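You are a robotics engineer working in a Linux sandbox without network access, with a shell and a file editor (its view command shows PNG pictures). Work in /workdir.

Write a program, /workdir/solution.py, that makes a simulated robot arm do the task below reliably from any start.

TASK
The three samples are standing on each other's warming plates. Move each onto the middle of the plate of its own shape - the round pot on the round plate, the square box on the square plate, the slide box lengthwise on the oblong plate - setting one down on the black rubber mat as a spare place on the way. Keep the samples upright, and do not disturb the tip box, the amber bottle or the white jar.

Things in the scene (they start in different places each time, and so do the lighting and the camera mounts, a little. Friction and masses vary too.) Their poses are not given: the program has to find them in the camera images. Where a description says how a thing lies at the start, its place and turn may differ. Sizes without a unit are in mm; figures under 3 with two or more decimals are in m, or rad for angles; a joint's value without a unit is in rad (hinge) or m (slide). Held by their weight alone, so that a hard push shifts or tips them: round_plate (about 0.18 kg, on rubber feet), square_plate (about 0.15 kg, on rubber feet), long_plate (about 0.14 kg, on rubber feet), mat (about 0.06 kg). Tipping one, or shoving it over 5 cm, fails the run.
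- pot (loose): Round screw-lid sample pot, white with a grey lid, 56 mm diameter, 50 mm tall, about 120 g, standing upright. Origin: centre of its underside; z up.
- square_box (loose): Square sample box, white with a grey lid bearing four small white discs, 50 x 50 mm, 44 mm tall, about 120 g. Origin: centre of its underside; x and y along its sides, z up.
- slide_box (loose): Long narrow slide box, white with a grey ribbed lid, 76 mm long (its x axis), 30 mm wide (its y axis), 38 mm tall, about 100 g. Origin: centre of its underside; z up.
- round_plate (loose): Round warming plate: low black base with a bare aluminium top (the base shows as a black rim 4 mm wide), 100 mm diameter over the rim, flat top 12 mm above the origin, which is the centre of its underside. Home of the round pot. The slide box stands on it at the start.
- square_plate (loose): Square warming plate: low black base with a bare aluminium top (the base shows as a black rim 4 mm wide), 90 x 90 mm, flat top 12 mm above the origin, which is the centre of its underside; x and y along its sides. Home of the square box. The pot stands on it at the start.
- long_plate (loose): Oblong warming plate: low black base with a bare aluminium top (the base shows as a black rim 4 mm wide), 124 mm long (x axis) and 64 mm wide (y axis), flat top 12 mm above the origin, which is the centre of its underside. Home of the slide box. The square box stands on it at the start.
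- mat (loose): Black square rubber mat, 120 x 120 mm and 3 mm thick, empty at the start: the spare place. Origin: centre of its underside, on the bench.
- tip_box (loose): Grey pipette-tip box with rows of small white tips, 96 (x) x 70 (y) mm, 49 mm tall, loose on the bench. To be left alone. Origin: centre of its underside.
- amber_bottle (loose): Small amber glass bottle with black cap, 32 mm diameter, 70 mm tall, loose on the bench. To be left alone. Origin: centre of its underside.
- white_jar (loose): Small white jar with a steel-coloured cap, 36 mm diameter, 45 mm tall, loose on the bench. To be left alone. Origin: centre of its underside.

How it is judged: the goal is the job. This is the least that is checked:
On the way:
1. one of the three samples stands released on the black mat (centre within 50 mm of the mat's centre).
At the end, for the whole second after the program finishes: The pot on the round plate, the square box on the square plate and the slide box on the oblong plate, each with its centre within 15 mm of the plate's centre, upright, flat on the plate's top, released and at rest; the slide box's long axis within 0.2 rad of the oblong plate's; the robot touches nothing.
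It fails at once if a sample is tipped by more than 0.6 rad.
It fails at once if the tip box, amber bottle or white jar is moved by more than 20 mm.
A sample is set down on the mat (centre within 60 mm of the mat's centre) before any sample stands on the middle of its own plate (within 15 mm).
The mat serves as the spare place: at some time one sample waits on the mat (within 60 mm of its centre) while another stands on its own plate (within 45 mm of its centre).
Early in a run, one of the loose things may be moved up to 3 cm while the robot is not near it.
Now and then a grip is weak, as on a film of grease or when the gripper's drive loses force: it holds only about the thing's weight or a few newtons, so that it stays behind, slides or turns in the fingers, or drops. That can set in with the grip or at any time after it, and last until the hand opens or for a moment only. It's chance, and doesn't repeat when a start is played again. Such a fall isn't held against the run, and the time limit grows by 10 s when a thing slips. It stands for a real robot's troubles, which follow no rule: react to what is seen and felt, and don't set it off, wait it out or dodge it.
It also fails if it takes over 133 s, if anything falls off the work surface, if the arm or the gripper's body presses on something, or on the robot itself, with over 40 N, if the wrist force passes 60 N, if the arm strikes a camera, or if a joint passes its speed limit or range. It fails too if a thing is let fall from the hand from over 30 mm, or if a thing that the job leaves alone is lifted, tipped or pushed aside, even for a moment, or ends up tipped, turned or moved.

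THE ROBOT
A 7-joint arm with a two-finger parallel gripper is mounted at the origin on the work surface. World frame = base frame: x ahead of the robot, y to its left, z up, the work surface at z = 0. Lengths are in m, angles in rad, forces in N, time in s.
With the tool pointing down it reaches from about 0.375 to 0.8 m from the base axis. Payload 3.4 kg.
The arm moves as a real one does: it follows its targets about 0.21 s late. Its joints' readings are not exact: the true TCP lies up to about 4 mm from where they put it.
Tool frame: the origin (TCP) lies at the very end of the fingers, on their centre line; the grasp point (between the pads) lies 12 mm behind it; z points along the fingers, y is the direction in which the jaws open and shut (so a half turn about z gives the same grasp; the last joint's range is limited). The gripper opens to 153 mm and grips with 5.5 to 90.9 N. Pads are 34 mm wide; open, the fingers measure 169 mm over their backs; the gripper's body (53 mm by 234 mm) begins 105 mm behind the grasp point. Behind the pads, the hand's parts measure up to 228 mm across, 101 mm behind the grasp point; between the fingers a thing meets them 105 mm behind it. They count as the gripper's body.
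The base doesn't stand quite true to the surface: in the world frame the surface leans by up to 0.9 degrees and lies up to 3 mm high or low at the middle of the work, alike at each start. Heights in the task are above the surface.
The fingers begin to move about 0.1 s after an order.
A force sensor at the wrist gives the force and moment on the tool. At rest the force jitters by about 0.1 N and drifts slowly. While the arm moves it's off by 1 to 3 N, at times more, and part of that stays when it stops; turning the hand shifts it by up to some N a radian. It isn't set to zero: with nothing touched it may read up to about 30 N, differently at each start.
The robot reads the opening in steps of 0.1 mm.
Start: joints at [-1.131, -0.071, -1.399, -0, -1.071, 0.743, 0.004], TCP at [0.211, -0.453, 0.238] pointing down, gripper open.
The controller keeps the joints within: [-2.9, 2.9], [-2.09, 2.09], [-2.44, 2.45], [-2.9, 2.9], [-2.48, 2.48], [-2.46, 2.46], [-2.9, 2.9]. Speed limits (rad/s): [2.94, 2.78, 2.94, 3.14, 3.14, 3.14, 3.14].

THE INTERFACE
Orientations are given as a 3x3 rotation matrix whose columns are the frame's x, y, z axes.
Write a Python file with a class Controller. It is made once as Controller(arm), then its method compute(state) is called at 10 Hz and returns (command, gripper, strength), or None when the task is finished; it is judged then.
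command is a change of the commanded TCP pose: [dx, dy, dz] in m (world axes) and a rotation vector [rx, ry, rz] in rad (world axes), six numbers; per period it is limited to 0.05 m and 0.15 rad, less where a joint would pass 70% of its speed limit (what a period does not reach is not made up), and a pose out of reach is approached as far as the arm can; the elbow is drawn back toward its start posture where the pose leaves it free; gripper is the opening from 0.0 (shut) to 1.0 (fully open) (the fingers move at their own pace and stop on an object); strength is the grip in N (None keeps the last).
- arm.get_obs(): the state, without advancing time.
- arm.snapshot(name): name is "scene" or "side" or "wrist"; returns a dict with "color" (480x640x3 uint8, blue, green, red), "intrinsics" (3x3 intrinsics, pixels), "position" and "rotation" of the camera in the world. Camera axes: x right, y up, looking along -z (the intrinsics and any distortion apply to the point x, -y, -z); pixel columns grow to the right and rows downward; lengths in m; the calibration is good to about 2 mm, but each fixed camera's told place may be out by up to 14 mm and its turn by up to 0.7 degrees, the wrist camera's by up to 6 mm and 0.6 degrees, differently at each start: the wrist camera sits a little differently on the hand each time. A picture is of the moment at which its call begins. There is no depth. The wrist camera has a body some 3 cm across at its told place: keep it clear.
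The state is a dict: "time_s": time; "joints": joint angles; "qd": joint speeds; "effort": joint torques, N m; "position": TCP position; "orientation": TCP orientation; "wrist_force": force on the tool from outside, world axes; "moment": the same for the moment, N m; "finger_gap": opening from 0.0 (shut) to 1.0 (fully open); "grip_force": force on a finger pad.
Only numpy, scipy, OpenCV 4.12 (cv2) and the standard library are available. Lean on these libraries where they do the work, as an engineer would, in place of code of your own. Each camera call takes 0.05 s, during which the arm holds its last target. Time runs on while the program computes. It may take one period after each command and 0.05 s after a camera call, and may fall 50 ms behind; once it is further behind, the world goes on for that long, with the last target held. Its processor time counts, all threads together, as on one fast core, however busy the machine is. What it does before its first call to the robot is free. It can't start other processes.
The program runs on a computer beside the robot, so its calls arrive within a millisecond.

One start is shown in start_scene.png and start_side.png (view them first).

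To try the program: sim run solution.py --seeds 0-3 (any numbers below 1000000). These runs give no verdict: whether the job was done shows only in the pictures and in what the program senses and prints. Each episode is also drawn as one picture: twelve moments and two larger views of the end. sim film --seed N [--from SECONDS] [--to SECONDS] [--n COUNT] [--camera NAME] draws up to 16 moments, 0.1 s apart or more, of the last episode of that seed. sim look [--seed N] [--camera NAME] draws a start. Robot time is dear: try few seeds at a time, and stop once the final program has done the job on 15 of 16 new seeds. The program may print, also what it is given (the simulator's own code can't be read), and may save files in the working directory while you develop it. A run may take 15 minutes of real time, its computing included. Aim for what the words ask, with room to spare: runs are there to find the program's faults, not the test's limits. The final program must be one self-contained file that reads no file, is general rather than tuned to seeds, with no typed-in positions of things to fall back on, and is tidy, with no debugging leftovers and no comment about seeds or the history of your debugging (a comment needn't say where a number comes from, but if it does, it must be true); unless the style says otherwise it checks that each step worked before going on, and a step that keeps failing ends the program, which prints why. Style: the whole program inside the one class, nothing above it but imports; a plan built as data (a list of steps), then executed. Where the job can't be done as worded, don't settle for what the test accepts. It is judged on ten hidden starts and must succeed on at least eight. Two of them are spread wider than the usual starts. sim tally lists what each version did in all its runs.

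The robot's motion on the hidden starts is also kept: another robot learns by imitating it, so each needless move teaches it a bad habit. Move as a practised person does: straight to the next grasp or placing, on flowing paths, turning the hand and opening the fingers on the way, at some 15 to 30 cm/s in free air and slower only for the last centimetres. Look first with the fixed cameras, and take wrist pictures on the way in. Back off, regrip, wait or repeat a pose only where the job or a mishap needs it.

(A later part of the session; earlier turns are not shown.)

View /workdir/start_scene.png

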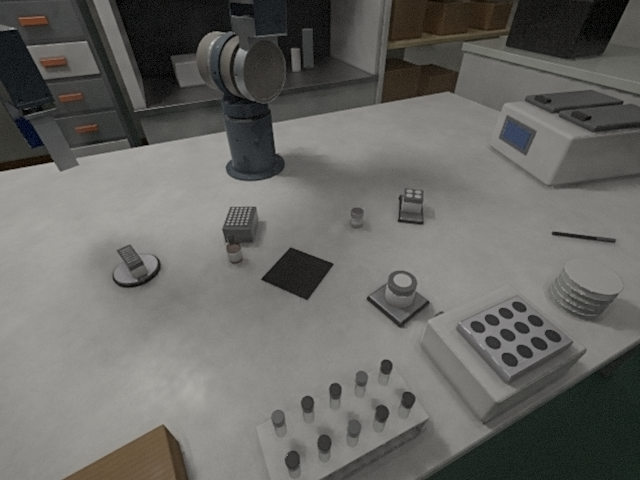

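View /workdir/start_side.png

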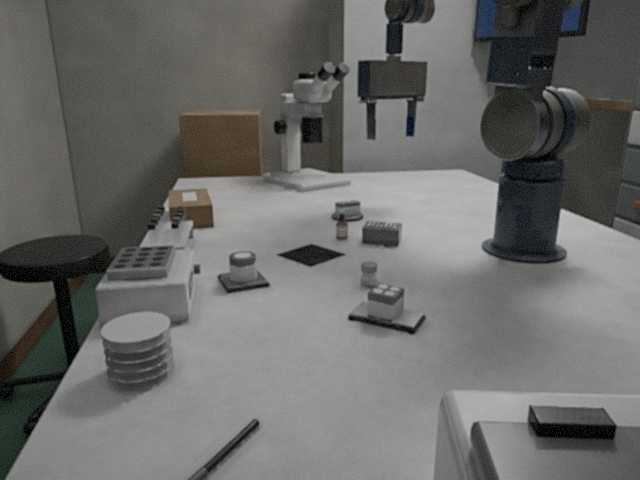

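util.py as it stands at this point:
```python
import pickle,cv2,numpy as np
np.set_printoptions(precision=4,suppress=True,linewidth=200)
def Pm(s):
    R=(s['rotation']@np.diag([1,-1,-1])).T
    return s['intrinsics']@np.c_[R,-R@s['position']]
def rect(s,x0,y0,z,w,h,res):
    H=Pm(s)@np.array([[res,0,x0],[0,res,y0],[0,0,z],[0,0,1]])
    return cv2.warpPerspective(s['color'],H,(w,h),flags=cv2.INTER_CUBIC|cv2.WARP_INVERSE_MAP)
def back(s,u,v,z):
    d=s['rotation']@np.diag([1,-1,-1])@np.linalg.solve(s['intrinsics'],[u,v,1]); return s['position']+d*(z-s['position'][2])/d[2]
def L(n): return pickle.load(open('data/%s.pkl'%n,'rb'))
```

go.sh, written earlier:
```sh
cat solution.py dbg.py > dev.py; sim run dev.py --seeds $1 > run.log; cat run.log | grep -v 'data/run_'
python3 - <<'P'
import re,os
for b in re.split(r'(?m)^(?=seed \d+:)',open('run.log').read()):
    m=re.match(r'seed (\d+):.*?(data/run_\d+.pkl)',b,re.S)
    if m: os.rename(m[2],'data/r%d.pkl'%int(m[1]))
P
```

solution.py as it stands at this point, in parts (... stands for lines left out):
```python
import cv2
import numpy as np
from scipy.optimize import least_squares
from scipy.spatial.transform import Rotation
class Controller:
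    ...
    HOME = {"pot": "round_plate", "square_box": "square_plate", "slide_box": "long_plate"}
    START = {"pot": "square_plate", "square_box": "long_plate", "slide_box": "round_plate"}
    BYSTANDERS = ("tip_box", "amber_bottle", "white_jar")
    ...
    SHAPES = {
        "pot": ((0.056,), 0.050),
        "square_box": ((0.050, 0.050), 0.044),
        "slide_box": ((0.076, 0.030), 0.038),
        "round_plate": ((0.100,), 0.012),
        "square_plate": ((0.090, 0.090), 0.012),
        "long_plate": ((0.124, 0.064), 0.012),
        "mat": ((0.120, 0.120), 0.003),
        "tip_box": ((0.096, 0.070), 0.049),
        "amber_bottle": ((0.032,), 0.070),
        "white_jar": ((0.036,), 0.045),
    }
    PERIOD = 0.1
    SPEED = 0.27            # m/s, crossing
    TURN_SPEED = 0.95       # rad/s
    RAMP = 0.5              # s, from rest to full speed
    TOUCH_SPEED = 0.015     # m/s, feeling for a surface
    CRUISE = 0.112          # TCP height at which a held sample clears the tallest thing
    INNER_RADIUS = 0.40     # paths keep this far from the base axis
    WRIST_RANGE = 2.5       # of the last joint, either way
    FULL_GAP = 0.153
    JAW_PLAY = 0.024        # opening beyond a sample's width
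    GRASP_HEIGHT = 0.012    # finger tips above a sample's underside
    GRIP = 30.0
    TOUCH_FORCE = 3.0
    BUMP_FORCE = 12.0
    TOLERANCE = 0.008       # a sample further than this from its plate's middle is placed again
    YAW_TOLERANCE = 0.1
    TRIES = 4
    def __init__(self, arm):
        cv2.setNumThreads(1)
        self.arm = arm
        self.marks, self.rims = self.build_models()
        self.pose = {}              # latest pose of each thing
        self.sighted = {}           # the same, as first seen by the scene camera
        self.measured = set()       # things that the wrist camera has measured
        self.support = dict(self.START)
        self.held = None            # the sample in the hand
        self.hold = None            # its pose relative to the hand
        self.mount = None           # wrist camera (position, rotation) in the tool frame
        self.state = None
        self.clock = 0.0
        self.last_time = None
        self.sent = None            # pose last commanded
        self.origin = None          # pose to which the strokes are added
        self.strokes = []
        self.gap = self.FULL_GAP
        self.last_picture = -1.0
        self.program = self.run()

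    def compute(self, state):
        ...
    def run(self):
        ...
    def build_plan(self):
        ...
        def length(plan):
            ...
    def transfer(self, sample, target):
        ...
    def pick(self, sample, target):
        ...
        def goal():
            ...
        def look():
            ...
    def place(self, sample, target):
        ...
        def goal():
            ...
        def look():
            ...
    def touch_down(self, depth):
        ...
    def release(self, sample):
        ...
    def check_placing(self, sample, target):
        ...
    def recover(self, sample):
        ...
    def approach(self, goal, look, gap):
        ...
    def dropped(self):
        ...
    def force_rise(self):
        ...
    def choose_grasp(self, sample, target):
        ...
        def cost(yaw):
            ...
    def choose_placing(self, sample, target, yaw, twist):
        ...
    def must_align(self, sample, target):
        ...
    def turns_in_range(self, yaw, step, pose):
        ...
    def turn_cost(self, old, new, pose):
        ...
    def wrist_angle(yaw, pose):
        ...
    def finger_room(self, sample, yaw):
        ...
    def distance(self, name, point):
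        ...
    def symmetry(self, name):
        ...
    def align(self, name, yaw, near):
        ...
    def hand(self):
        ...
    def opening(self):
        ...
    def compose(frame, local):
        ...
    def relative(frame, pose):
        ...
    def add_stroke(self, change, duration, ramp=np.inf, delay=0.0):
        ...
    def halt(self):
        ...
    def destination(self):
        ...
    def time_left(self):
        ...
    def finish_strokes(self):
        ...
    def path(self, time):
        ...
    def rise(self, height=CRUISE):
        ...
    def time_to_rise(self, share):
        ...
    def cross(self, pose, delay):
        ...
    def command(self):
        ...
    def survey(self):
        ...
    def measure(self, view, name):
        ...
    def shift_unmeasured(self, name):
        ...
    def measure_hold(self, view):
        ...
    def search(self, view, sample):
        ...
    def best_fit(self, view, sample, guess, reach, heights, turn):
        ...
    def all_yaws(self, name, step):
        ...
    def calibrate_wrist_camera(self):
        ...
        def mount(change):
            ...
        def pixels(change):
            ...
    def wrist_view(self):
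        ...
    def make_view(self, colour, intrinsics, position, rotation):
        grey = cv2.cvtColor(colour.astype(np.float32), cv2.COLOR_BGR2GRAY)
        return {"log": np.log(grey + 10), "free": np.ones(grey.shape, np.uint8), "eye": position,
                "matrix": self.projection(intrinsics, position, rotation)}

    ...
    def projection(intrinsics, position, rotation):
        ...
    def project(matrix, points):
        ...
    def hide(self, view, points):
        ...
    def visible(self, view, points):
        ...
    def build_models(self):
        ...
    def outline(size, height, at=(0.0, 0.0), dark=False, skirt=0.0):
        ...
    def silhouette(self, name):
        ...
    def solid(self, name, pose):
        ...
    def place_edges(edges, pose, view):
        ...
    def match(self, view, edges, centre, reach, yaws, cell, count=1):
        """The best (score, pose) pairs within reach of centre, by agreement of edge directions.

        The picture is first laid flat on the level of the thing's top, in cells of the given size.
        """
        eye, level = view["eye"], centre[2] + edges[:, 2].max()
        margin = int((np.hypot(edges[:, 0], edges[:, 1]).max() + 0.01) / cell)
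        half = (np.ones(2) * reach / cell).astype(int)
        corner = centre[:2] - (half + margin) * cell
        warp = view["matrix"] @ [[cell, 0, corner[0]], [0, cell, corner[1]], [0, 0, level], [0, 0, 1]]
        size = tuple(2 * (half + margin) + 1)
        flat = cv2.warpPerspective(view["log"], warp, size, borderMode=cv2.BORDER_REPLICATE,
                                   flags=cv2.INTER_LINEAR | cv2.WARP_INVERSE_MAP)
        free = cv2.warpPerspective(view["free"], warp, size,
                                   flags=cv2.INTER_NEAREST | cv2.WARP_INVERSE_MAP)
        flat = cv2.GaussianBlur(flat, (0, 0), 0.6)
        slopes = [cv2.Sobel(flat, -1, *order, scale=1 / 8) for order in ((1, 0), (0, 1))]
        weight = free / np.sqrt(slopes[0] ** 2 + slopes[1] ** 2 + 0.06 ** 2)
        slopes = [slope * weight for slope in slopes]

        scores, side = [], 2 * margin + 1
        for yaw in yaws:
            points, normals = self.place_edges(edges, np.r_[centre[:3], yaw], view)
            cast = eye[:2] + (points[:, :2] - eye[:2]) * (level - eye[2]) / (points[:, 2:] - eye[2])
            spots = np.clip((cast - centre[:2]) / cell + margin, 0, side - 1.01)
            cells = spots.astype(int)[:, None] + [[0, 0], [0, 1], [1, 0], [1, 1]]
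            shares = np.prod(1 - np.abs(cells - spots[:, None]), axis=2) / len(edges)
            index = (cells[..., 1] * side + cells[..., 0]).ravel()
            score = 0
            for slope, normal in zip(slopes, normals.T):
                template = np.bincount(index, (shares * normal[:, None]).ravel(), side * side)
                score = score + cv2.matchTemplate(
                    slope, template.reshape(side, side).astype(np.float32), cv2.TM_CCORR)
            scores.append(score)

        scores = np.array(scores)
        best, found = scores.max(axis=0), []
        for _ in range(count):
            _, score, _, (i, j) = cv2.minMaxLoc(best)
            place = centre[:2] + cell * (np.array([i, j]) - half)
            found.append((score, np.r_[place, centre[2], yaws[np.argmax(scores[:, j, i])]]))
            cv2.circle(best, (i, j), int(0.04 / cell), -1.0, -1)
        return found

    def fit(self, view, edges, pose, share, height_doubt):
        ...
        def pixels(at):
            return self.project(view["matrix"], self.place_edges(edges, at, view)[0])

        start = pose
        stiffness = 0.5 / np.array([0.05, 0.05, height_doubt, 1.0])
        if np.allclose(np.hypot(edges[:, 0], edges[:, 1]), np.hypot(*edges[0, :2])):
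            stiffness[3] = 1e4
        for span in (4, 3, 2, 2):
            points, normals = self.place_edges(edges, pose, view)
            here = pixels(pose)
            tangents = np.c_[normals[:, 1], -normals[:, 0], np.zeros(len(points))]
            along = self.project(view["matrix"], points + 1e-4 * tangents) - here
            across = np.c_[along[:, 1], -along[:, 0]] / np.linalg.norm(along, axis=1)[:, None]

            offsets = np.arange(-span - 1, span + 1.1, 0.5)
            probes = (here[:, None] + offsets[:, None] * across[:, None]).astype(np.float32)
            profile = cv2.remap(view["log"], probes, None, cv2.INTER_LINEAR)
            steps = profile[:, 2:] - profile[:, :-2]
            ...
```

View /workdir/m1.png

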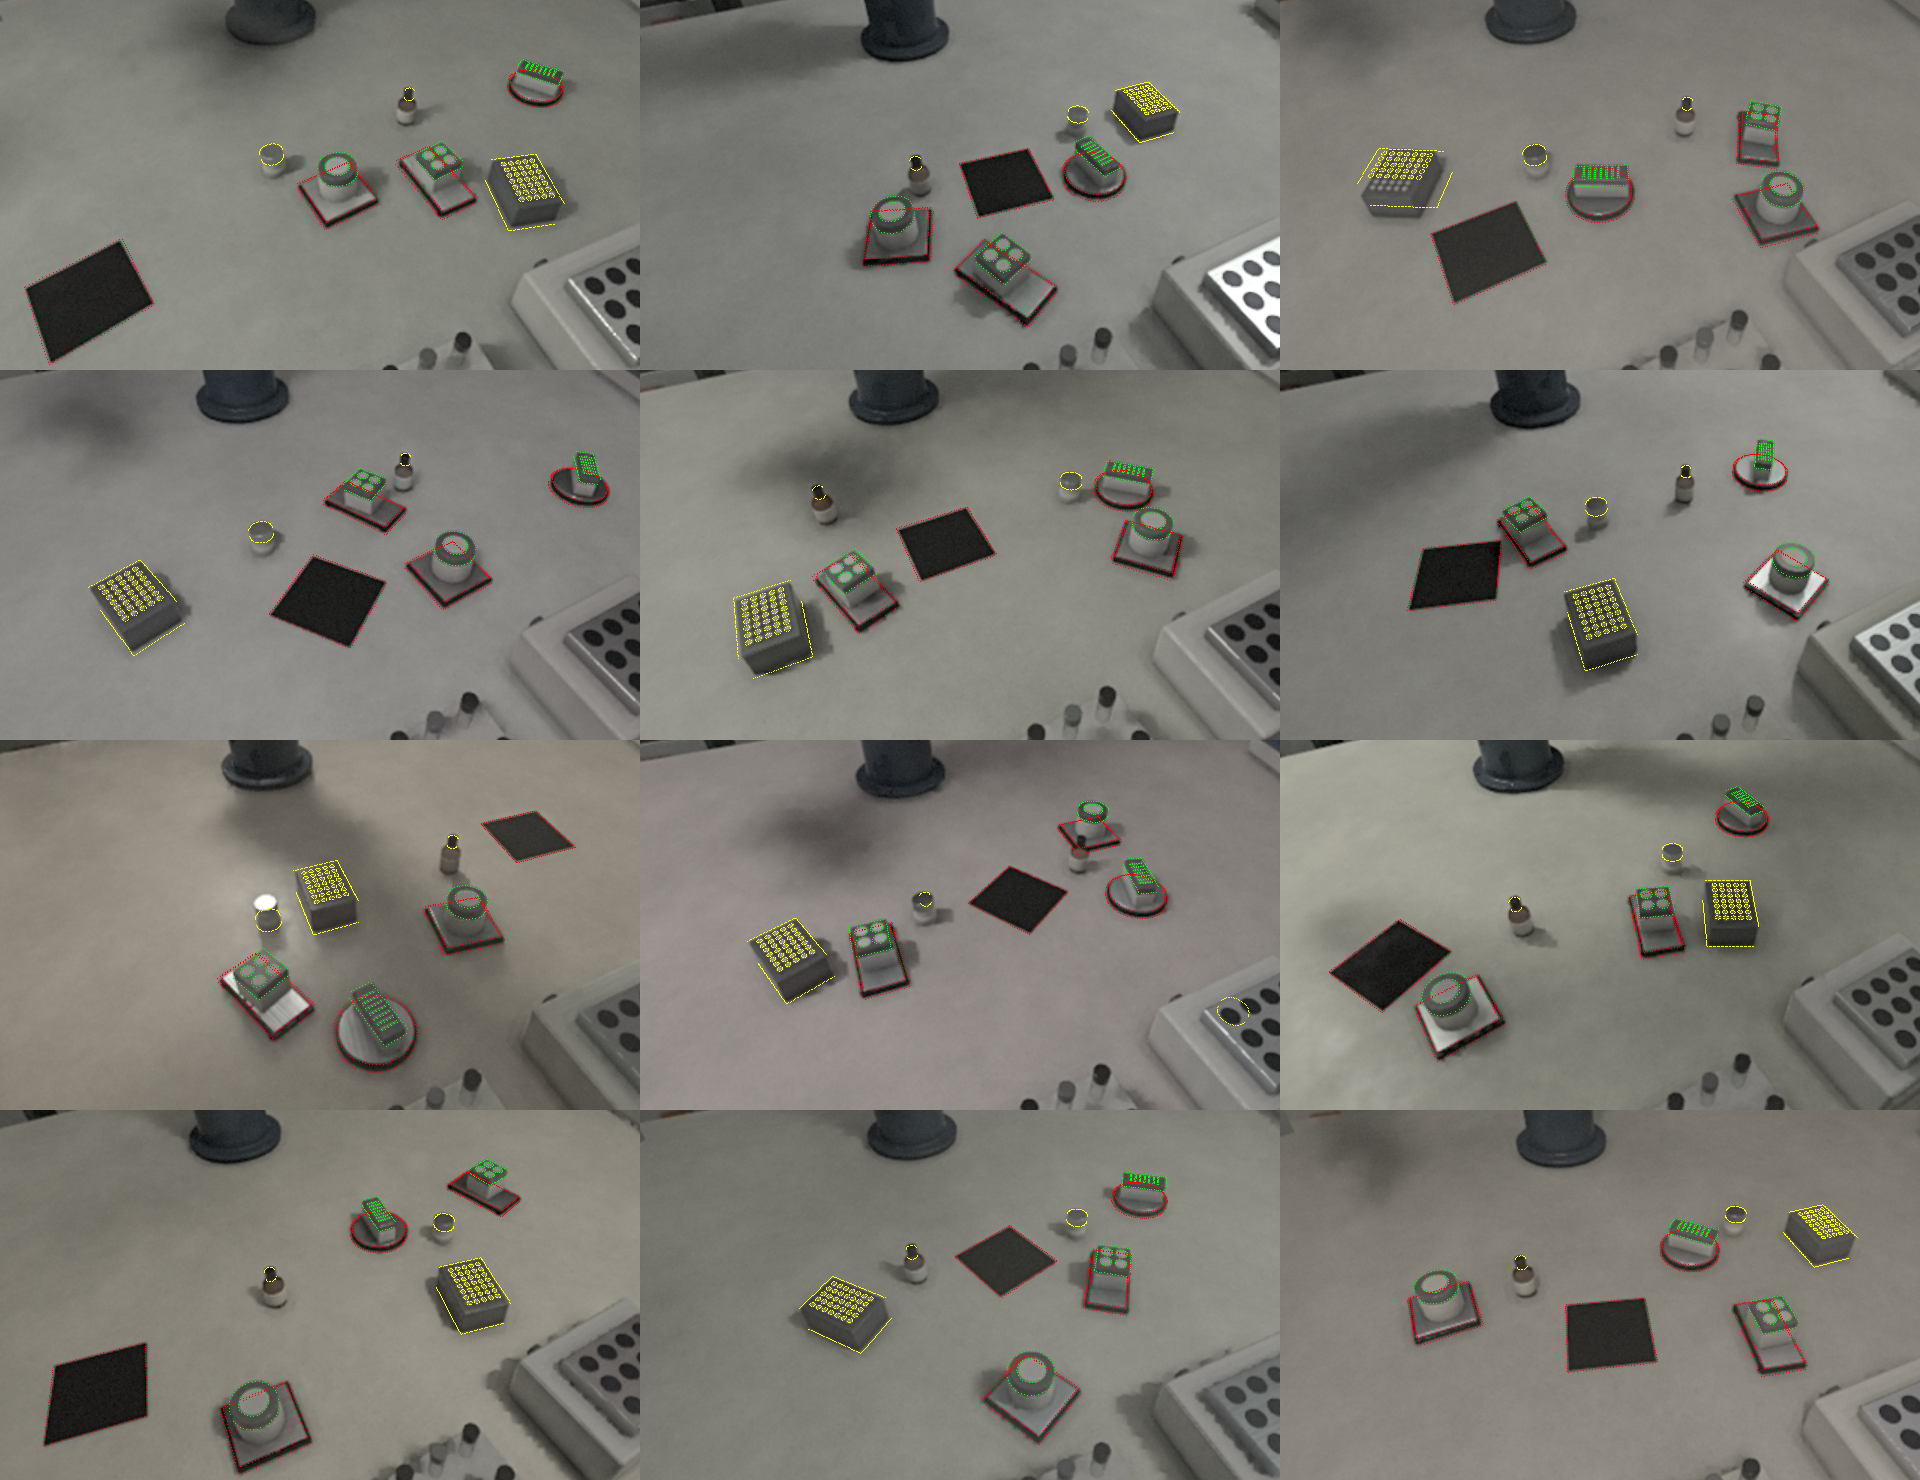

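```bash
cd /workdir; python3 - <<'E'
s=open('solution.py').read()
s=s.replace('return {"log": np.log(grey + 10), "free"','return {"grey": grey, "free"')
s=s.replace('''flat = cv2.warpPerspective(view["log"], warp''','''flat = cv2.warpPerspective(view["grey"], warp''').replace("flat = cv2.GaussianBlur(flat, (0, 0), 0.6)","flat = cv2.GaussianBlur(np.log(flat + 10), (0, 0), 0.6)")
s=s.replace('''cv2.remap(view["log"], probes, None, cv2.INTER_LINEAR)
            steps = profile[:, 2:] - profile[:, :-2]''','''cv2.remap(view["grey"], probes, None, cv2.INTER_LINEAR)
            steps = (profile[:, 2:] - profile[:, :-2]) / (profile.mean(axis=1, keepdims=True) + 10)''')
s=s.replace("        self.last_picture = -1.0\n","        self.last_picture = -1.0\n        self.rest_force = 0.0\n")
open('solution.py','w').write(s)
E
bash go.sh 1-2
cat > show.py <<'E'
from util import *; import sys
d=L('r'+sys.argv[1]); t0,t1=(float(x) for x in sys.argv[2:4]) if len(sys.argv)>2 else (0,999)
rows=[(float(e.split()[0]),0,'      '+e) for e in d['ev']]
for st,sent,gap,cpu,held in d['log']:
    rows.append((st['time_s'],1,'%.2f cmd %s pos %s F %s gap %.1f/%.0f g %.1f j7 %.2f cpu %.0f'%(st['time_s'],(sent*[1000,1000,1000,1]).round(1).tolist(),(st['position']*1000).round(1).tolist(),st['wrist_force'].round(1).tolist(),st['finger_gap']*153,gap*1000,st['grip_force'],st['joints'][6],cpu*1000)))
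for r in sorted(rows,key=lambda r:r[:2]):
    if t0<=r[0]<=t1: print(r[2])
E
python3 show.py 1 0 14
```

```text
seed 1: ran (31.92 s, 0.42 s of it while the program computed)
  peaks (forces smoothed over 0.04 s; joint_speed as a share of its limit): {'wrist_N': 38.39, 'joint_speed': 0.25}
  printed:
    Plan: pot to mat; square_box to square_plate; slide_box to long_plate; pot to round_plate
      8.1 placed pot on mat err [-0.36 -1.21  3.51  0.42] touch dz 3.6
      14.6 placed square_box on square_plate err [ 0.62 -1.62  0.41  0.  ] touch dz -0.1
      21.4 placed slide_box on long_plate err [ 1.01  0.6  -0.02  0.  ] touch dz 0.6
      30.1 placed pot on round_plate err [1.48 1.26 0.67 0.  ] touch dz 2.2
    Done: each sample stands on its own plate.
seed 2: ran (26.13 s, 0.48 s of it while the program computed)
  peaks (forces smoothed over 0.04 s; joint_speed as a share of its limit): {'wrist_N': 30.65, 'joint_speed': 0.29}
  printed:
    Plan: slide_box to mat; pot to round_plate; square_box to square_plate; slide_box to long_plate
      7.1 placed slide_box on mat err [7.29 4.   3.68 0.57] touch dz 4.4
      13.1 placed pot on round_plate err [ 1.01 -0.88  1.12  0.  ] touch dz 0.9
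      18.3 placed square_box on square_plate err [ 0.97  0.28 -0.23  0.  ] touch dz -0.7
      24.3 placed slide_box on long_plate err [-0.83  0.01 -1.99 -0.  ] touch dz -2.4
    Done: each sample stands on its own plate.
seed 1 drawn, picture: /workdir/pics/film_32_1.png
seed 2 drawn, picture: /workdir/pics/film_32_2.png
2 run
      0.00 survey mat [537.0, -366.0, 0.0, 1.19]
      0.00 survey square_plate [507.0, 41.0, 0.0, 1.36]
      0.00 survey pot [509.0, 41.0, 12.0, 0.0]
      0.00 survey long_plate [643.0, 191.0, 0.0, 0.05]
      0.00 survey square_box [645.0, 191.0, 12.0, 0.13]
      0.00 survey round_plate [554.0, 389.0, 0.0, 0.0]
      0.00 survey slide_box [558.0, 389.0, 12.0, 1.43]
      0.00 survey tip_box [620.0, -108.0, 0.0, 2.94]
      0.00 survey amber_bottle [479.0, -194.0, 0.0, -0.05]
      0.00 survey white_jar [551.0, 137.0, 0.0, 0.1]
0.00 cmd [211.3, -452.1, 237.6, 2.0] pos [210.9, -452.8, 237.8] F [1.8, -10.9, -5.0] gap 153.0/80 g 0.0 j7 0.00 cpu 890
0.67 cmd [214.2, -447.3, 236.4, 2.0] pos [210.9, -452.8, 237.8] F [1.6, -10.8, -5.0] gap 153.0/80 g 0.0 j7 0.00 cpu 1
0.77 cmd [221.0, -436.0, 233.5, 2.0] pos [211.0, -452.7, 237.8] F [1.6, -10.8, -5.1] gap 139.3/80 g 0.0 j7 0.00 cpu 1
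0.87 cmd [231.8, -418.2, 229.0, 2.0] pos [212.5, -450.9, 237.5] F [1.2, -11.5, -5.2] gap 118.0/80 g 0.0 j7 0.01 cpu 1
0.97 cmd [245.0, -396.4, 223.4, 2.0] pos [216.5, -444.6, 236.0] F [1.8, -11.6, -5.1] gap 96.0/80 g 0.0 j7 0.02 cpu 1
1.07 cmd [258.6, -373.8, 217.7, 2.0] pos [223.9, -432.5, 233.0] F [-0.0, -12.0, -4.6] gap 82.1/80 g 0.0 j7 0.05 cpu 1
1.17 cmd [272.2, -351.2, 211.9, 2.0] pos [234.4, -415.2, 228.7] F [-0.2, -12.2, -6.6] gap 80.2/80 g 0.0 j7 0.08 cpu 1
1.27 cmd [285.9, -328.6, 206.2, 2.0] pos [246.7, -394.9, 223.6] F [2.2, -10.3, -4.5] gap 80.1/80 g 0.0 j7 0.13 cpu 1
1.37 cmd [299.5, -306.0, 200.4, 2.0] pos [259.9, -373.2, 218.1] F [2.8, -10.3, -3.8] gap 80.1/80 g 0.0 j7 0.18 cpu 1
1.47 cmd [313.1, -283.5, 194.7, 2.0] pos [273.3, -351.0, 212.5] F [2.3, -9.7, -6.3] gap 80.1/80 g 0.0 j7 0.23 cpu 1
1.57 cmd [326.8, -260.9, 188.9, 2.0] pos [286.9, -328.6, 206.8] F [1.4, -10.2, -5.6] gap 80.1/80 g 0.0 j7 0.28 cpu 1
1.67 cmd [340.4, -238.3, 183.2, 2.0] pos [300.4, -306.2, 201.0] F [-0.1, -9.3, -5.1] gap 80.1/80 g 0.0 j7 0.34 cpu 1
1.77 cmd [354.0, -215.7, 177.4, 2.0] pos [313.9, -283.7, 195.2] F [0.4, -10.2, -4.6] gap 80.1/80 g 0.0 j7 0.40 cpu 1
1.87 cmd [367.7, -193.1, 171.6, 2.0] pos [327.5, -261.2, 189.5] F [1.2, -10.4, -1.6] gap 80.1/80 g 0.0 j7 0.46 cpu 1
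1.97 cmd [381.3, -170.5, 165.9, 2.0] pos [341.0, -238.7, 183.7] F [1.6, -9.6, -4.5] gap 80.1/80 g 0.0 j7 0.53 cpu 2
2.07 cmd [394.9, -147.9, 160.1, 2.0] pos [354.0, -215.9, 177.9] F [1.3, -10.2, -5.0] gap 80.1/80 g 0.0 j7 0.59 cpu 1
2.17 cmd [408.6, -125.4, 154.4, 2.0] pos [367.5, -193.4, 172.4] F [2.9, -10.0, -5.9] gap 80.1/80 g 0.0 j7 0.65 cpu 1
2.27 cmd [422.2, -102.8, 148.6, 2.0] pos [381.2, -171.0, 166.9] F [3.2, -10.9, -4.0] gap 80.1/80 g 0.0 j7 0.72 cpu 1
2.37 cmd [435.8, -80.2, 142.9, 2.0] pos [394.7, -148.5, 161.3] F [2.7, -10.3, -4.3] gap 80.1/80 g 0.0 j7 0.78 cpu 1
2.47 cmd [449.5, -57.6, 137.1, 2.0] pos [407.8, -125.9, 155.1] F [2.0, -11.6, -5.1] gap 80.1/80 g 0.0 j7 0.84 cpu 0
2.57 cmd [469.9, -23.7, 128.5, 2.0] pos [421.0, -103.3, 149.0] F [1.8, -10.3, -6.3] gap 80.1/80 g 0.0 j7 0.90 cpu 20
      2.57 meas square_plate False [507.0, 41.0, 0.0, 1.36] hand [421.01, -103.34, 149.04, 2.01]
      2.57 meas pot False [509.0, 41.0, 12.0, 0.0] hand [421.01, -103.34, 149.04, 2.01]
2.72 cmd [483.4, -1.3, 122.8, 2.0] pos [439.6, -71.9, 141.0] F [1.8, -12.5, -4.1] gap 80.1/80 g 0.0 j7 0.97 cpu 1
2.82 cmd [497.3, 26.7, 115.8, 2.0] pos [453.5, -50.7, 135.9] F [0.8, -12.1, -3.1] gap 80.1/80 g 0.0 j7 1.03 cpu 36
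      2.82 meas square_plate True [493.92, 43.61, 0.0, 1.37] hand [453.46, -50.65, 135.86, 2.01]
      2.82 meas pot False [495.92, 43.61, 12.0, 0.0] hand [453.46, -50.65, 135.86, 2.01]
2.97 cmd [497.9, 38.2, 113.1, 2.0] pos [473.4, -17.1, 127.3] F [0.8, -10.8, -5.0] gap 80.1/80 g 0.0 j7 1.10 cpu 1
3.07 cmd [495.1, 44.8, 108.9, 2.0] pos [484.1, 3.0, 122.2] F [1.5, -11.0, -5.7] gap 80.1/80 g 0.0 j7 1.14 cpu 43
      3.07 meas square_plate True [493.96, 44.03, -0.52, 1.37] hand [484.09, 3.0, 122.22, 2.01]
      3.07 meas pot True [493.95, 46.59, 11.56, 0.0] hand [484.09, 3.0, 122.22, 2.01]
3.22 cmd [494.1, 46.4, 99.2, 2.0] pos [493.3, 27.8, 115.9] F [3.2, -9.7, -5.9] gap 80.1/80 g 0.0 j7 1.19 cpu 1
3.32 cmd [493.9, 46.6, 72.2, 2.0] pos [494.4, 36.5, 113.0] F [1.5, -10.3, -5.3] gap 80.1/80 g 0.0 j7 1.21 cpu 43
      3.32 meas square_plate True [493.87, 44.26, -1.61, 1.37] hand [494.39, 36.51, 112.98, 2.01]
      3.32 meas pot True [493.95, 46.81, 11.16, 0.0] hand [494.39, 36.51, 112.98, 2.01]
3.47 cmd [493.9, 46.6, 51.7, 2.0] pos [495.0, 42.8, 105.0] F [1.3, -10.6, -3.8] gap 80.1/80 g 0.0 j7 1.22 cpu 1
3.57 cmd [494.0, 46.7, 29.5, 2.0] pos [496.4, 44.4, 92.5] F [1.0, -11.0, -5.4] gap 80.1/80 g 0.0 j7 1.23 cpu 48
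      3.57 meas square_plate True [493.94, 44.34, -1.99, 1.37] hand [496.42, 44.39, 92.49, 2.01]
      3.57 meas pot True [493.98, 46.83, 10.96, 0.0] hand [496.42, 44.39, 92.49, 2.01]
3.72 cmd [494.0, 46.8, 23.7, 2.0] pos [492.6, 44.9, 63.4] F [1.5, -10.9, -5.7] gap 80.1/80 g 0.0 j7 1.23 cpu 1
3.82 cmd [494.0, 46.8, 23.0, 2.0] pos [492.6, 45.3, 47.0] F [3.0, -11.0, -5.9] gap 80.1/80 g 0.0 j7 1.23 cpu 1
3.92 cmd [494.0, 46.8, 23.0, 2.0] pos [492.4, 45.7, 34.3] F [0.6, -10.4, -7.1] gap 80.1/80 g 0.0 j7 1.23 cpu 1
4.02 cmd [494.0, 46.8, 23.0, 2.0] pos [492.5, 45.9, 27.6] F [1.4, -10.7, -6.2] gap 80.1/80 g 0.0 j7 1.23 cpu 1
4.12 cmd [494.0, 46.8, 23.0, 2.0] pos [494.0, 46.2, 25.8] F [2.1, -10.9, -5.0] gap 80.1/0 g 0.0 j7 1.23 cpu 0
4.22 cmd [494.0, 46.8, 23.0, 2.0] pos [495.1, 46.5, 25.7] F [1.9, -11.2, -4.9] gap 80.1/0 g 0.0 j7 1.23 cpu 1
4.32 cmd [494.0, 46.8, 23.0, 2.0] pos [495.3, 46.5, 25.2] F [2.0, -11.0, -5.0] gap 66.2/0 g 0.0 j7 1.23 cpu 1
4.42 cmd [494.0, 46.8, 24.6, 2.0] pos [495.0, 46.5, 24.8] F [0.1, -11.0, 6.5] gap 55.5/0 g 30.0 j7 1.23 cpu 2
4.52 cmd [494.0, 46.8, 34.4, 2.0] pos [495.0, 46.5, 24.8] F [0.1, -10.9, 6.4] gap 55.5/0 g 30.0 j7 1.23 cpu 1
4.62 cmd [494.0, 46.7, 54.5, 2.0] pos [495.0, 46.5, 24.9] F [2.1, -10.9, -6.6] gap 55.5/0 g 30.0 j7 1.23 cpu 1
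4.72 cmd [494.2, 43.8, 79.3, 2.0] pos [493.0, 46.3, 27.7] F [2.1, -11.4, -7.6] gap 55.5/0 g 30.0 j7 1.23 cpu 1
4.82 cmd [494.9, 34.1, 99.8, 2.0] pos [491.7, 46.2, 38.6] F [1.3, -10.8, -8.0] gap 55.5/0 g 30.0 j7 1.23 cpu 1
4.92 cmd [496.2, 16.3, 110.2, 2.0] pos [493.6, 45.4, 58.4] F [1.2, -9.8, -7.2] gap 55.5/0 g 30.0 j7 1.23 cpu 1
5.02 cmd [497.9, -8.0, 112.0, 2.0] pos [497.0, 40.8, 81.1] F [1.2, -11.0, -4.2] gap 55.5/0 g 30.0 j7 1.22 cpu 1
5.12 cmd [499.8, -34.9, 112.0, 2.0] pos [499.6, 29.7, 98.9] F [1.8, -10.1, -4.7] gap 55.5/0 g 30.0 j7 1.19 cpu 1
5.22 cmd [501.7, -61.8, 112.0, 2.0] pos [500.5, 11.7, 108.2] F [1.8, -9.3, -5.6] gap 55.5/0 g 30.0 j7 1.16 cpu 1
5.32 cmd [503.7, -88.7, 112.0, 2.0] pos [501.1, -10.9, 112.0] F [0.8, -10.9, -5.0] gap 55.5/0 g 30.0 j7 1.12 cpu 1
5.42 cmd [505.6, -115.7, 112.0, 2.0] pos [501.6, -36.2, 113.5] F [1.5, -11.1, -7.6] gap 55.5/0 g 30.0 j7 1.07 cpu 1
5.52 cmd [507.5, -142.6, 112.0, 2.0] pos [503.2, -62.5, 114.0] F [1.4, -10.6, -4.6] gap 55.5/0 g 30.0 j7 1.02 cpu 1
5.62 cmd [509.4, -169.5, 112.0, 2.0] pos [504.9, -89.1, 114.2] F [1.4, -9.4, -6.3] gap 55.5/0 g 30.0 j7 0.97 cpu 1
5.72 cmd [511.4, -196.5, 112.0, 2.0] pos [506.7, -115.9, 114.4] F [0.7, -10.6, -7.7] gap 55.5/0 g 30.0 j7 0.92 cpu 1
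5.82 cmd [513.3, -223.4, 112.0, 2.0] pos [508.5, -142.8, 114.4] F [0.8, -10.6, -7.0] gap 55.5/0 g 30.0 j7 0.87 cpu 0
5.92 cmd [515.2, -250.3, 112.0, 2.0] pos [510.3, -169.7, 114.5] F [0.7, -9.9, -7.2] gap 55.5/0 g 30.0 j7 0.82 cpu 1
6.02 cmd [519.4, -291.8, 112.0, 2.0] pos [512.2, -196.6, 114.5] F [1.5, -9.7, -6.0] gap 55.5/0 g 30.0 j7 0.77 cpu 52
      6.02 hold False [0.73, 0.0, -13.86, -2.01]
      6.02 meas mat True [541.6, -378.31, -4.68, 1.15] hand [512.18, -196.6, 114.53, 2.0]
6.17 cmd [524.9, -321.4, 112.0, 2.0] pos [514.8, -234.4, 114.6] F [2.5, -10.7, -6.2] gap 55.5/0 g 30.0 j7 0.71 cpu 1
6.27 cmd [535.3, -359.2, 112.0, 2.0] pos [516.7, -260.0, 114.6] F [1.5, -9.9, -4.7] gap 55.5/0 g 30.0 j7 0.67 cpu 44
      6.27 hold False [0.73, 0.0, -13.86, -2.01]
      6.27 meas mat True [542.12, -377.75, -4.49, 1.15] hand [516.71, -259.98, 114.61, 2.01]
6.42 cmd [540.3, -373.2, 111.1, 2.0] pos [522.9, -302.7, 115.0] F [1.9, -10.3, -5.0] gap 55.5/0 g 30.0 j7 0.62 cpu 1
6.52 cmd [542.6, -378.1, 99.8, 2.0] pos [527.9, -328.6, 115.0] F [1.2, -11.8, -6.0] gap 55.5/0 g 30.0 j7 0.58 cpu 55
      6.52 hold False [0.73, 0.0, -13.86, -2.01]
      6.52 meas mat True [542.54, -377.16, -4.19, 1.15] hand [527.86, -328.62, 114.98, 2.0]
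6.67 cmd [542.8, -377.8, 83.2, 2.0] pos [537.3, -361.8, 114.2] F [1.5, -13.2, -4.8] gap 55.5/0 g 30.0 j7 0.55 cpu 2
6.77 cmd [543.0, -377.6, 51.5, 2.0] pos [541.0, -372.8, 109.9] F [1.9, -12.5, -4.5] gap 55.5/0 g 30.0 j7 0.54 cpu 53
      6.77 hold False [0.73, 0.0, -13.86, -2.01]
      6.77 meas mat True [542.88, -376.75, -4.13, 1.16] hand [541.02, -372.82, 109.89, 2.0]
6.92 cmd [543.2, -377.4, 33.1, 2.0] pos [541.9, -376.3, 92.7] F [-0.0, -10.1, -5.8] gap 55.5/0 g 30.0 j7 0.53 cpu 1
7.02 cmd [543.2, -377.4, 18.6, 2.0] pos [543.3, -377.2, 75.6] F [1.9, -11.4, -5.3] gap 55.5/0 g 30.0 j7 0.53 cpu 44
      7.02 hold False [0.73, 0.0, -13.86, -2.01]
      7.02 meas mat True [543.08, -376.93, -3.78, 1.16] hand [543.3, -377.24, 75.59, 2.01]
7.17 cmd [543.2, -377.4, 15.9, 2.0] pos [541.1, -375.7, 45.0] F [0.7, -9.2, -7.5] gap 55.5/0 g 30.0 j7 0.53 cpu 1
7.27 cmd [543.2, -377.4, 14.3, 2.0] pos [541.5, -376.0, 31.4] F [1.9, -11.9, -7.3] gap 55.5/0 g 30.0 j7 0.53 cpu 1
7.37 cmd [543.2, -377.4, 12.6, 2.0] pos [542.4, -376.6, 23.2] F [1.1, -11.2, -6.2] gap 55.5/0 g 30.0 j7 0.53 cpu 0
7.47 cmd [543.2, -377.4, 10.9, 2.0] pos [543.4, -377.3, 19.2] F [2.2, -11.3, -5.6] gap 55.5/0 g 30.0 j7 0.53 cpu 1
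7.57 cmd [543.2, -377.4, 9.3, 2.0] pos [544.0, -377.9, 17.0] F [1.4, -11.1, -6.1] gap 55.5/0 g 30.0 j7 0.53 cpu 1
7.67 cmd [543.2, -377.4, 16.6, 2.0] pos [544.1, -378.1, 16.6] F [-3.8, -5.3, 19.1] gap 55.5/76 g 30.0 j7 0.53 cpu 1
      7.67 release pot [543.77, -377.45, 2.77, 0.0] on [543.08, -376.93, -3.78, 1.16]
7.77 cmd [543.2, -377.4, 16.6, 2.0] pos [544.1, -378.1, 16.6] F [-5.0, -4.4, 26.2] gap 55.5/76 g 30.0 j7 0.53 cpu 1
7.87 cmd [543.2, -377.4, 18.2, 2.0] pos [545.0, -378.8, 15.8] F [1.9, -11.0, -4.8] gap 69.0/76 g 0.0 j7 0.53 cpu 1
7.97 cmd [543.2, -377.4, 36.4, 2.0] pos [544.2, -378.3, 15.8] F [2.2, -10.7, -5.0] gap 75.1/76 g 0.0 j7 0.53 cpu 12
      7.97 meas pot False [543.77, -377.45, 2.77, 0.0] hand [544.25, -378.33, 15.75, 2.01]
8.12 cmd [543.6, -374.9, 72.9, 2.0] pos [543.0, -377.5, 17.3] F [2.1, -10.8, -5.6] gap 75.9/76 g 0.0 j7 0.53 cpu 16
      8.12 meas pot True [544.04, -377.74, 2.73, 0.0] hand [542.95, -377.52, 17.34, 2.01]
8.27 cmd [544.9, -366.2, 95.4, 2.0] pos [542.3, -377.1, 29.3] F [1.7, -11.1, -6.6] gap 75.9/76 g 0.0 j7 0.53 cpu 1
8.37 cmd [547.6, -349.3, 108.5, 2.1] pos [541.8, -376.3, 47.4] F [0.6, -10.9, -5.6] gap 75.9/76 g 0.0 j7 0.53 cpu 1
8.47 cmd [551.2, -325.7, 111.9, 2.1] pos [544.9, -373.8, 72.9] F [2.3, -11.9, -5.8] gap 75.9/76 g 0.0 j7 0.52 cpu 1
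8.57 cmd [555.3, -299.2, 112.0, 2.2] pos [548.9, -364.9, 95.1] F [1.9, -11.6, -4.3] gap 75.9/74 g 0.0 j7 0.52 cpu 1
8.67 cmd [559.5, -272.5, 112.0, 2.2] pos [551.9, -347.4, 107.2] F [1.5, -11.1, -4.4] gap 75.9/74 g 0.0 j7 0.50 cpu 1
8.77 cmd [563.6, -245.8, 112.0, 2.3] pos [553.4, -323.3, 110.6] F [2.8, -11.2, -4.8] gap 74.3/74 g 0.0 j7 0.49 cpu 1
8.87 cmd [567.8, -219.1, 112.0, 2.4] pos [555.9, -297.3, 111.2] F [1.7, -11.7, -5.4] gap 74.0/74 g 0.0 j7 0.47 cpu 1
8.97 cmd [571.9, -192.4, 112.0, 2.4] pos [559.6, -271.1, 111.9] F [2.3, -11.2, -5.3] gap 74.0/74 g 0.0 j7 0.45 cpu 1
9.07 cmd [576.1, -165.8, 112.0, 2.5] pos [563.6, -244.7, 112.3] F [3.1, -9.8, -5.4] gap 74.0/74 g 0.0 j7 0.44 cpu 1
9.17 cmd [580.2, -139.1, 112.0, 2.5] pos [567.7, -218.2, 112.5] F [3.0, -9.5, -5.2] gap 74.0/74 g 0.0 j7 0.42 cpu 1
9.27 cmd [584.4, -112.4, 112.0, 2.6] pos [571.7, -191.6, 112.6] F [3.4, -8.7, -5.2] gap 74.0/74 g 0.0 j7 0.40 cpu 1
9.37 cmd [588.5, -85.7, 112.0, 2.7] pos [575.7, -165.0, 112.6] F [3.2, -10.2, -4.9] gap 74.0/74 g 0.0 j7 0.39 cpu 1
9.47 cmd [592.7, -59.0, 112.0, 2.7] pos [579.7, -138.5, 112.6] F [2.5, -7.4, -5.5] gap 74.0/74 g 0.0 j7 0.37 cpu 1
9.57 cmd [596.8, -32.4, 112.0, 2.8] pos [583.8, -111.9, 112.6] F [3.9, -7.2, -3.9] gap 74.0/74 g 0.0 j7 0.36 cpu 1
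9.67 cmd [600.9, -5.7, 112.0, 2.8] pos [587.9, -85.3, 112.6] F [5.0, -8.8, -5.2] gap 74.0/74 g 0.0 j7 0.35 cpu 1
9.77 cmd [605.1, 21.0, 112.0, 2.9] pos [591.6, -58.7, 112.6] F [4.3, -7.5, -3.5] gap 74.0/74 g 0.0 j7 0.33 cpu 1
9.87 cmd [609.2, 47.7, 112.0, 2.9] pos [595.5, -32.1, 112.6] F [5.3, -7.4, -4.0] gap 74.0/74 g 0.0 j7 0.32 cpu 1
9.97 cmd [613.4, 74.4, 112.0, 3.0] pos [599.7, -5.6, 112.7] F [3.2, -6.7, -6.4] gap 74.0/74 g 0.0 j7 0.30 cpu 1
10.07 cmd [617.5, 101.0, 112.0, 3.1] pos [603.7, 21.0, 112.7] F [5.6, -6.5, -5.0] gap 74.0/74 g 0.0 j7 0.29 cpu 1
10.17 cmd [623.9, 141.1, 112.0, 3.2] pos [607.8, 47.5, 112.7] F [3.5, -5.5, -3.2] gap 74.0/74 g 0.0 j7 0.27 cpu 47
      10.17 meas long_plate True [634.75, 196.13, -1.51, 0.05] hand [607.81, 47.55, 112.71, 2.95]
      10.17 meas square_box True [634.16, 195.17, 11.49, 0.16] hand [607.81, 47.55, 112.71, 2.95]
10.32 cmd [628.2, 165.3, 112.0, 3.2] pos [613.5, 84.8, 112.8] F [5.8, -7.9, -4.9] gap 74.0/74 g 0.0 j7 0.25 cpu 1
10.42 cmd [632.6, 188.6, 108.9, 3.3] pos [617.2, 109.8, 112.7] F [3.1, -6.3, -5.7] gap 74.0/74 g 0.0 j7 0.23 cpu 34
      10.42 meas long_plate True [634.09, 195.74, -0.58, 0.05] hand [617.22, 109.78, 112.75, 3.09]
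      10.42 meas square_box True [633.69, 195.01, 11.08, 0.16] hand [617.22, 109.78, 112.75, 3.09]
10.57 cmd [633.6, 194.2, 99.2, 3.3] pos [624.0, 148.2, 112.8] F [4.1, -4.1, -6.4] gap 74.0/74 g 0.0 j7 0.20 cpu 1
10.67 cmd [633.5, 194.8, 72.2, 3.3] pos [627.6, 167.9, 111.7] F [2.9, -4.1, -4.4] gap 74.0/74 g 0.0 j7 0.18 cpu 50
      10.67 meas long_plate True [633.66, 195.59, -0.26, 0.04] hand [627.61, 167.92, 111.73, 3.23]
      10.67 meas square_box True [633.32, 194.63, 11.12, 0.16] hand [627.61, 167.92, 111.73, 3.23]
10.82 cmd [633.3, 194.6, 51.7, 3.3] pos [632.1, 186.7, 104.0] F [2.4, -2.5, -4.1] gap 74.0/74 g 0.0 j7 0.16 cpu 0
10.92 cmd [633.3, 194.6, 29.6, 3.3] pos [634.4, 191.3, 92.0] F [4.8, -3.2, -2.6] gap 74.0/74 g 0.0 j7 0.15 cpu 38
      10.92 meas long_plate True [633.82, 195.59, -0.15, 0.04] hand [634.39, 191.26, 91.97, 3.29]
      10.92 meas square_box True [633.32, 194.54, 11.23, 0.16] hand [634.39, 191.26, 91.97, 3.29]
11.07 cmd [633.3, 194.6, 23.9, 3.3] pos [631.8, 191.7, 63.5] F [1.5, -4.1, -4.4] gap 74.0/74 g 0.0 j7 0.14 cpu 0
11.17 cmd [633.3, 194.6, 23.1, 3.3] pos [631.7, 192.1, 46.9] F [3.7, -4.4, -5.7] gap 74.0/74 g 0.0 j7 0.14 cpu 1
11.27 cmd [633.3, 194.6, 23.1, 3.3] pos [631.7, 192.6, 34.3] F [4.2, -4.3, -5.9] gap 74.0/74 g 0.0 j7 0.14 cpu 1
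11.37 cmd [633.3, 194.6, 23.1, 3.3] pos [632.1, 193.2, 27.7] F [4.0, -4.0, -5.2] gap 74.0/74 g 0.0 j7 0.14 cpu 1
11.47 cmd [633.3, 194.6, 23.1, 3.3] pos [633.3, 193.9, 26.0] F [4.2, -4.4, -5.5] gap 74.0/0 g 0.0 j7 0.14 cpu 1
11.57 cmd [633.3, 194.6, 23.1, 3.3] pos [634.3, 194.3, 25.9] F [3.7, -4.4, -5.2] gap 74.0/0 g 0.0 j7 0.14 cpu 1
11.67 cmd [633.3, 194.6, 23.1, 3.3] pos [634.4, 194.5, 25.5] F [3.5, -4.6, -5.2] gap 60.3/0 g 0.0 j7 0.14 cpu 1
11.77 cmd [633.3, 194.6, 24.7, 3.3] pos [634.2, 194.4, 25.1] F [2.5, -4.8, 4.7] gap 49.9/0 g 30.0 j7 0.14 cpu 1
11.87 cmd [633.3, 194.6, 34.5, 3.3] pos [634.3, 194.4, 25.1] F [2.4, -4.8, 5.0] gap 49.9/0 g 30.0 j7 0.14 cpu 1
11.97 cmd [633.2, 194.5, 54.7, 3.3] pos [634.3, 194.5, 25.2] F [4.4, -4.7, -5.6] gap 49.9/0 g 30.0 j7 0.14 cpu 1
12.07 cmd [631.2, 192.4, 79.5, 3.3] pos [632.4, 193.9, 27.5] F [4.0, -4.0, -8.6] gap 49.9/0 g 30.0 j7 0.14 cpu 1
12.17 cmd [624.7, 185.2, 100.0, 3.3] pos [631.1, 193.5, 38.2] F [3.5, -3.4, -8.9] gap 49.9/0 g 30.0 j7 0.14 cpu 1
12.27 cmd [612.6, 172.1, 110.2, 3.2] pos [631.8, 193.5, 58.1] F [4.2, -2.6, -8.2] gap 49.9/0 g 30.0 j7 0.14 cpu 1
12.37 cmd [596.0, 154.1, 112.0, 3.2] pos [631.3, 191.0, 81.3] F [4.4, -4.2, -6.2] gap 49.9/0 g 30.0 j7 0.15 cpu 1
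12.47 cmd [577.8, 134.3, 112.0, 3.2] pos [626.0, 183.5, 100.1] F [4.4, -2.9, -4.2] gap 49.9/0 g 30.0 j7 0.16 cpu 1
12.57 cmd [559.5, 114.5, 112.0, 3.1] pos [614.4, 170.5, 110.8] F [5.1, -3.8, -4.4] gap 49.9/0 g 30.0 j7 0.18 cpu 1
12.67 cmd [532.2, 84.7, 112.0, 3.0] pos [598.2, 153.3, 114.6] F [5.0, -4.9, -4.2] gap 49.9/0 g 30.0 j7 0.20 cpu 38
      12.67 hold False [0.89, 0.0, -13.91, -3.14]
      12.67 meas square_plate False [493.94, 44.34, -1.04, 1.37] hand [598.19, 153.34, 114.62, 3.2]
12.82 cmd [515.6, 66.7, 112.0, 3.0] pos [572.2, 126.4, 115.7] F [4.5, -4.7, -6.3] gap 49.9/0 g 30.0 j7 0.22 cpu 1
12.92 cmd [499.0, 49.3, 108.8, 3.0] pos [555.9, 107.7, 116.2] F [6.3, -4.5, -4.5] gap 49.9/0 g 30.0 j7 0.24 cpu 40
      12.92 hold False [0.89, 0.0, -13.91, -3.14]
      12.92 meas square_plate True [492.6, 44.45, -1.04, 1.37] hand [555.9, 107.73, 116.24, 3.09]
13.07 cmd [494.3, 45.0, 98.9, 2.9] pos [528.9, 79.2, 116.1] F [3.3, -6.2, -6.2] gap 49.9/0 g 30.0 j7 0.27 cpu 1
13.17 cmd [493.5, 44.2, 71.6, 2.9] pos [516.2, 64.9, 115.0] F [3.7, -5.1, -4.4] gap 49.9/0 g 30.0 j7 0.28 cpu 37
      13.17 hold False [0.89, 0.0, -13.91, -3.14]
      13.17 meas square_plate True [492.65, 44.25, -1.93, 1.37] hand [516.16, 64.88, 114.99, 2.99]
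13.32 cmd [493.5, 44.1, 51.6, 2.9] pos [502.5, 50.5, 107.4] F [3.8, -5.9, -5.7] gap 49.9/0 g 30.0 j7 0.29 cpu 1
13.42 cmd [493.7, 44.1, 31.9, 2.9] pos [499.8, 46.8, 95.4] F [3.4, -7.4, -6.2] gap 49.9/0 g 30.0 j7 0.29 cpu 44
      13.42 hold False [0.89, 0.0, -13.91, -3.14]
      13.42 meas square_plate True [492.93, 44.21, -2.5, 1.37] hand [499.82, 46.82, 95.42, 2.95]
13.57 cmd [493.8, 44.0, 27.1, 2.9] pos [495.7, 44.7, 67.8] F [3.6, -6.9, -5.7] gap 49.9/0 g 30.0 j7 0.29 cpu 0
13.67 cmd [493.8, 44.0, 25.2, 2.9] pos [494.3, 44.3, 50.6] F [5.4, -6.2, -7.5] gap 49.9/0 g 30.0 j7 0.29 cpu 0
13.77 cmd [493.8, 44.0, 23.5, 2.9] pos [493.0, 44.0, 37.5] F [4.7, -6.5, -7.4] gap 49.9/0 g 30.0 j7 0.29 cpu 1
13.87 cmd [493.8, 44.0, 21.9, 2.9] pos [493.0, 43.8, 30.6] F [4.5, -6.3, -7.4] gap 49.9/0 g 30.0 j7 0.29 cpu 1
13.97 cmd [493.8, 44.0, 20.2, 2.9] pos [494.3, 43.8, 27.9] F [4.0, -6.1, -6.6] gap 49.9/0 g 30.0 j7 0.29 cpu 1
```

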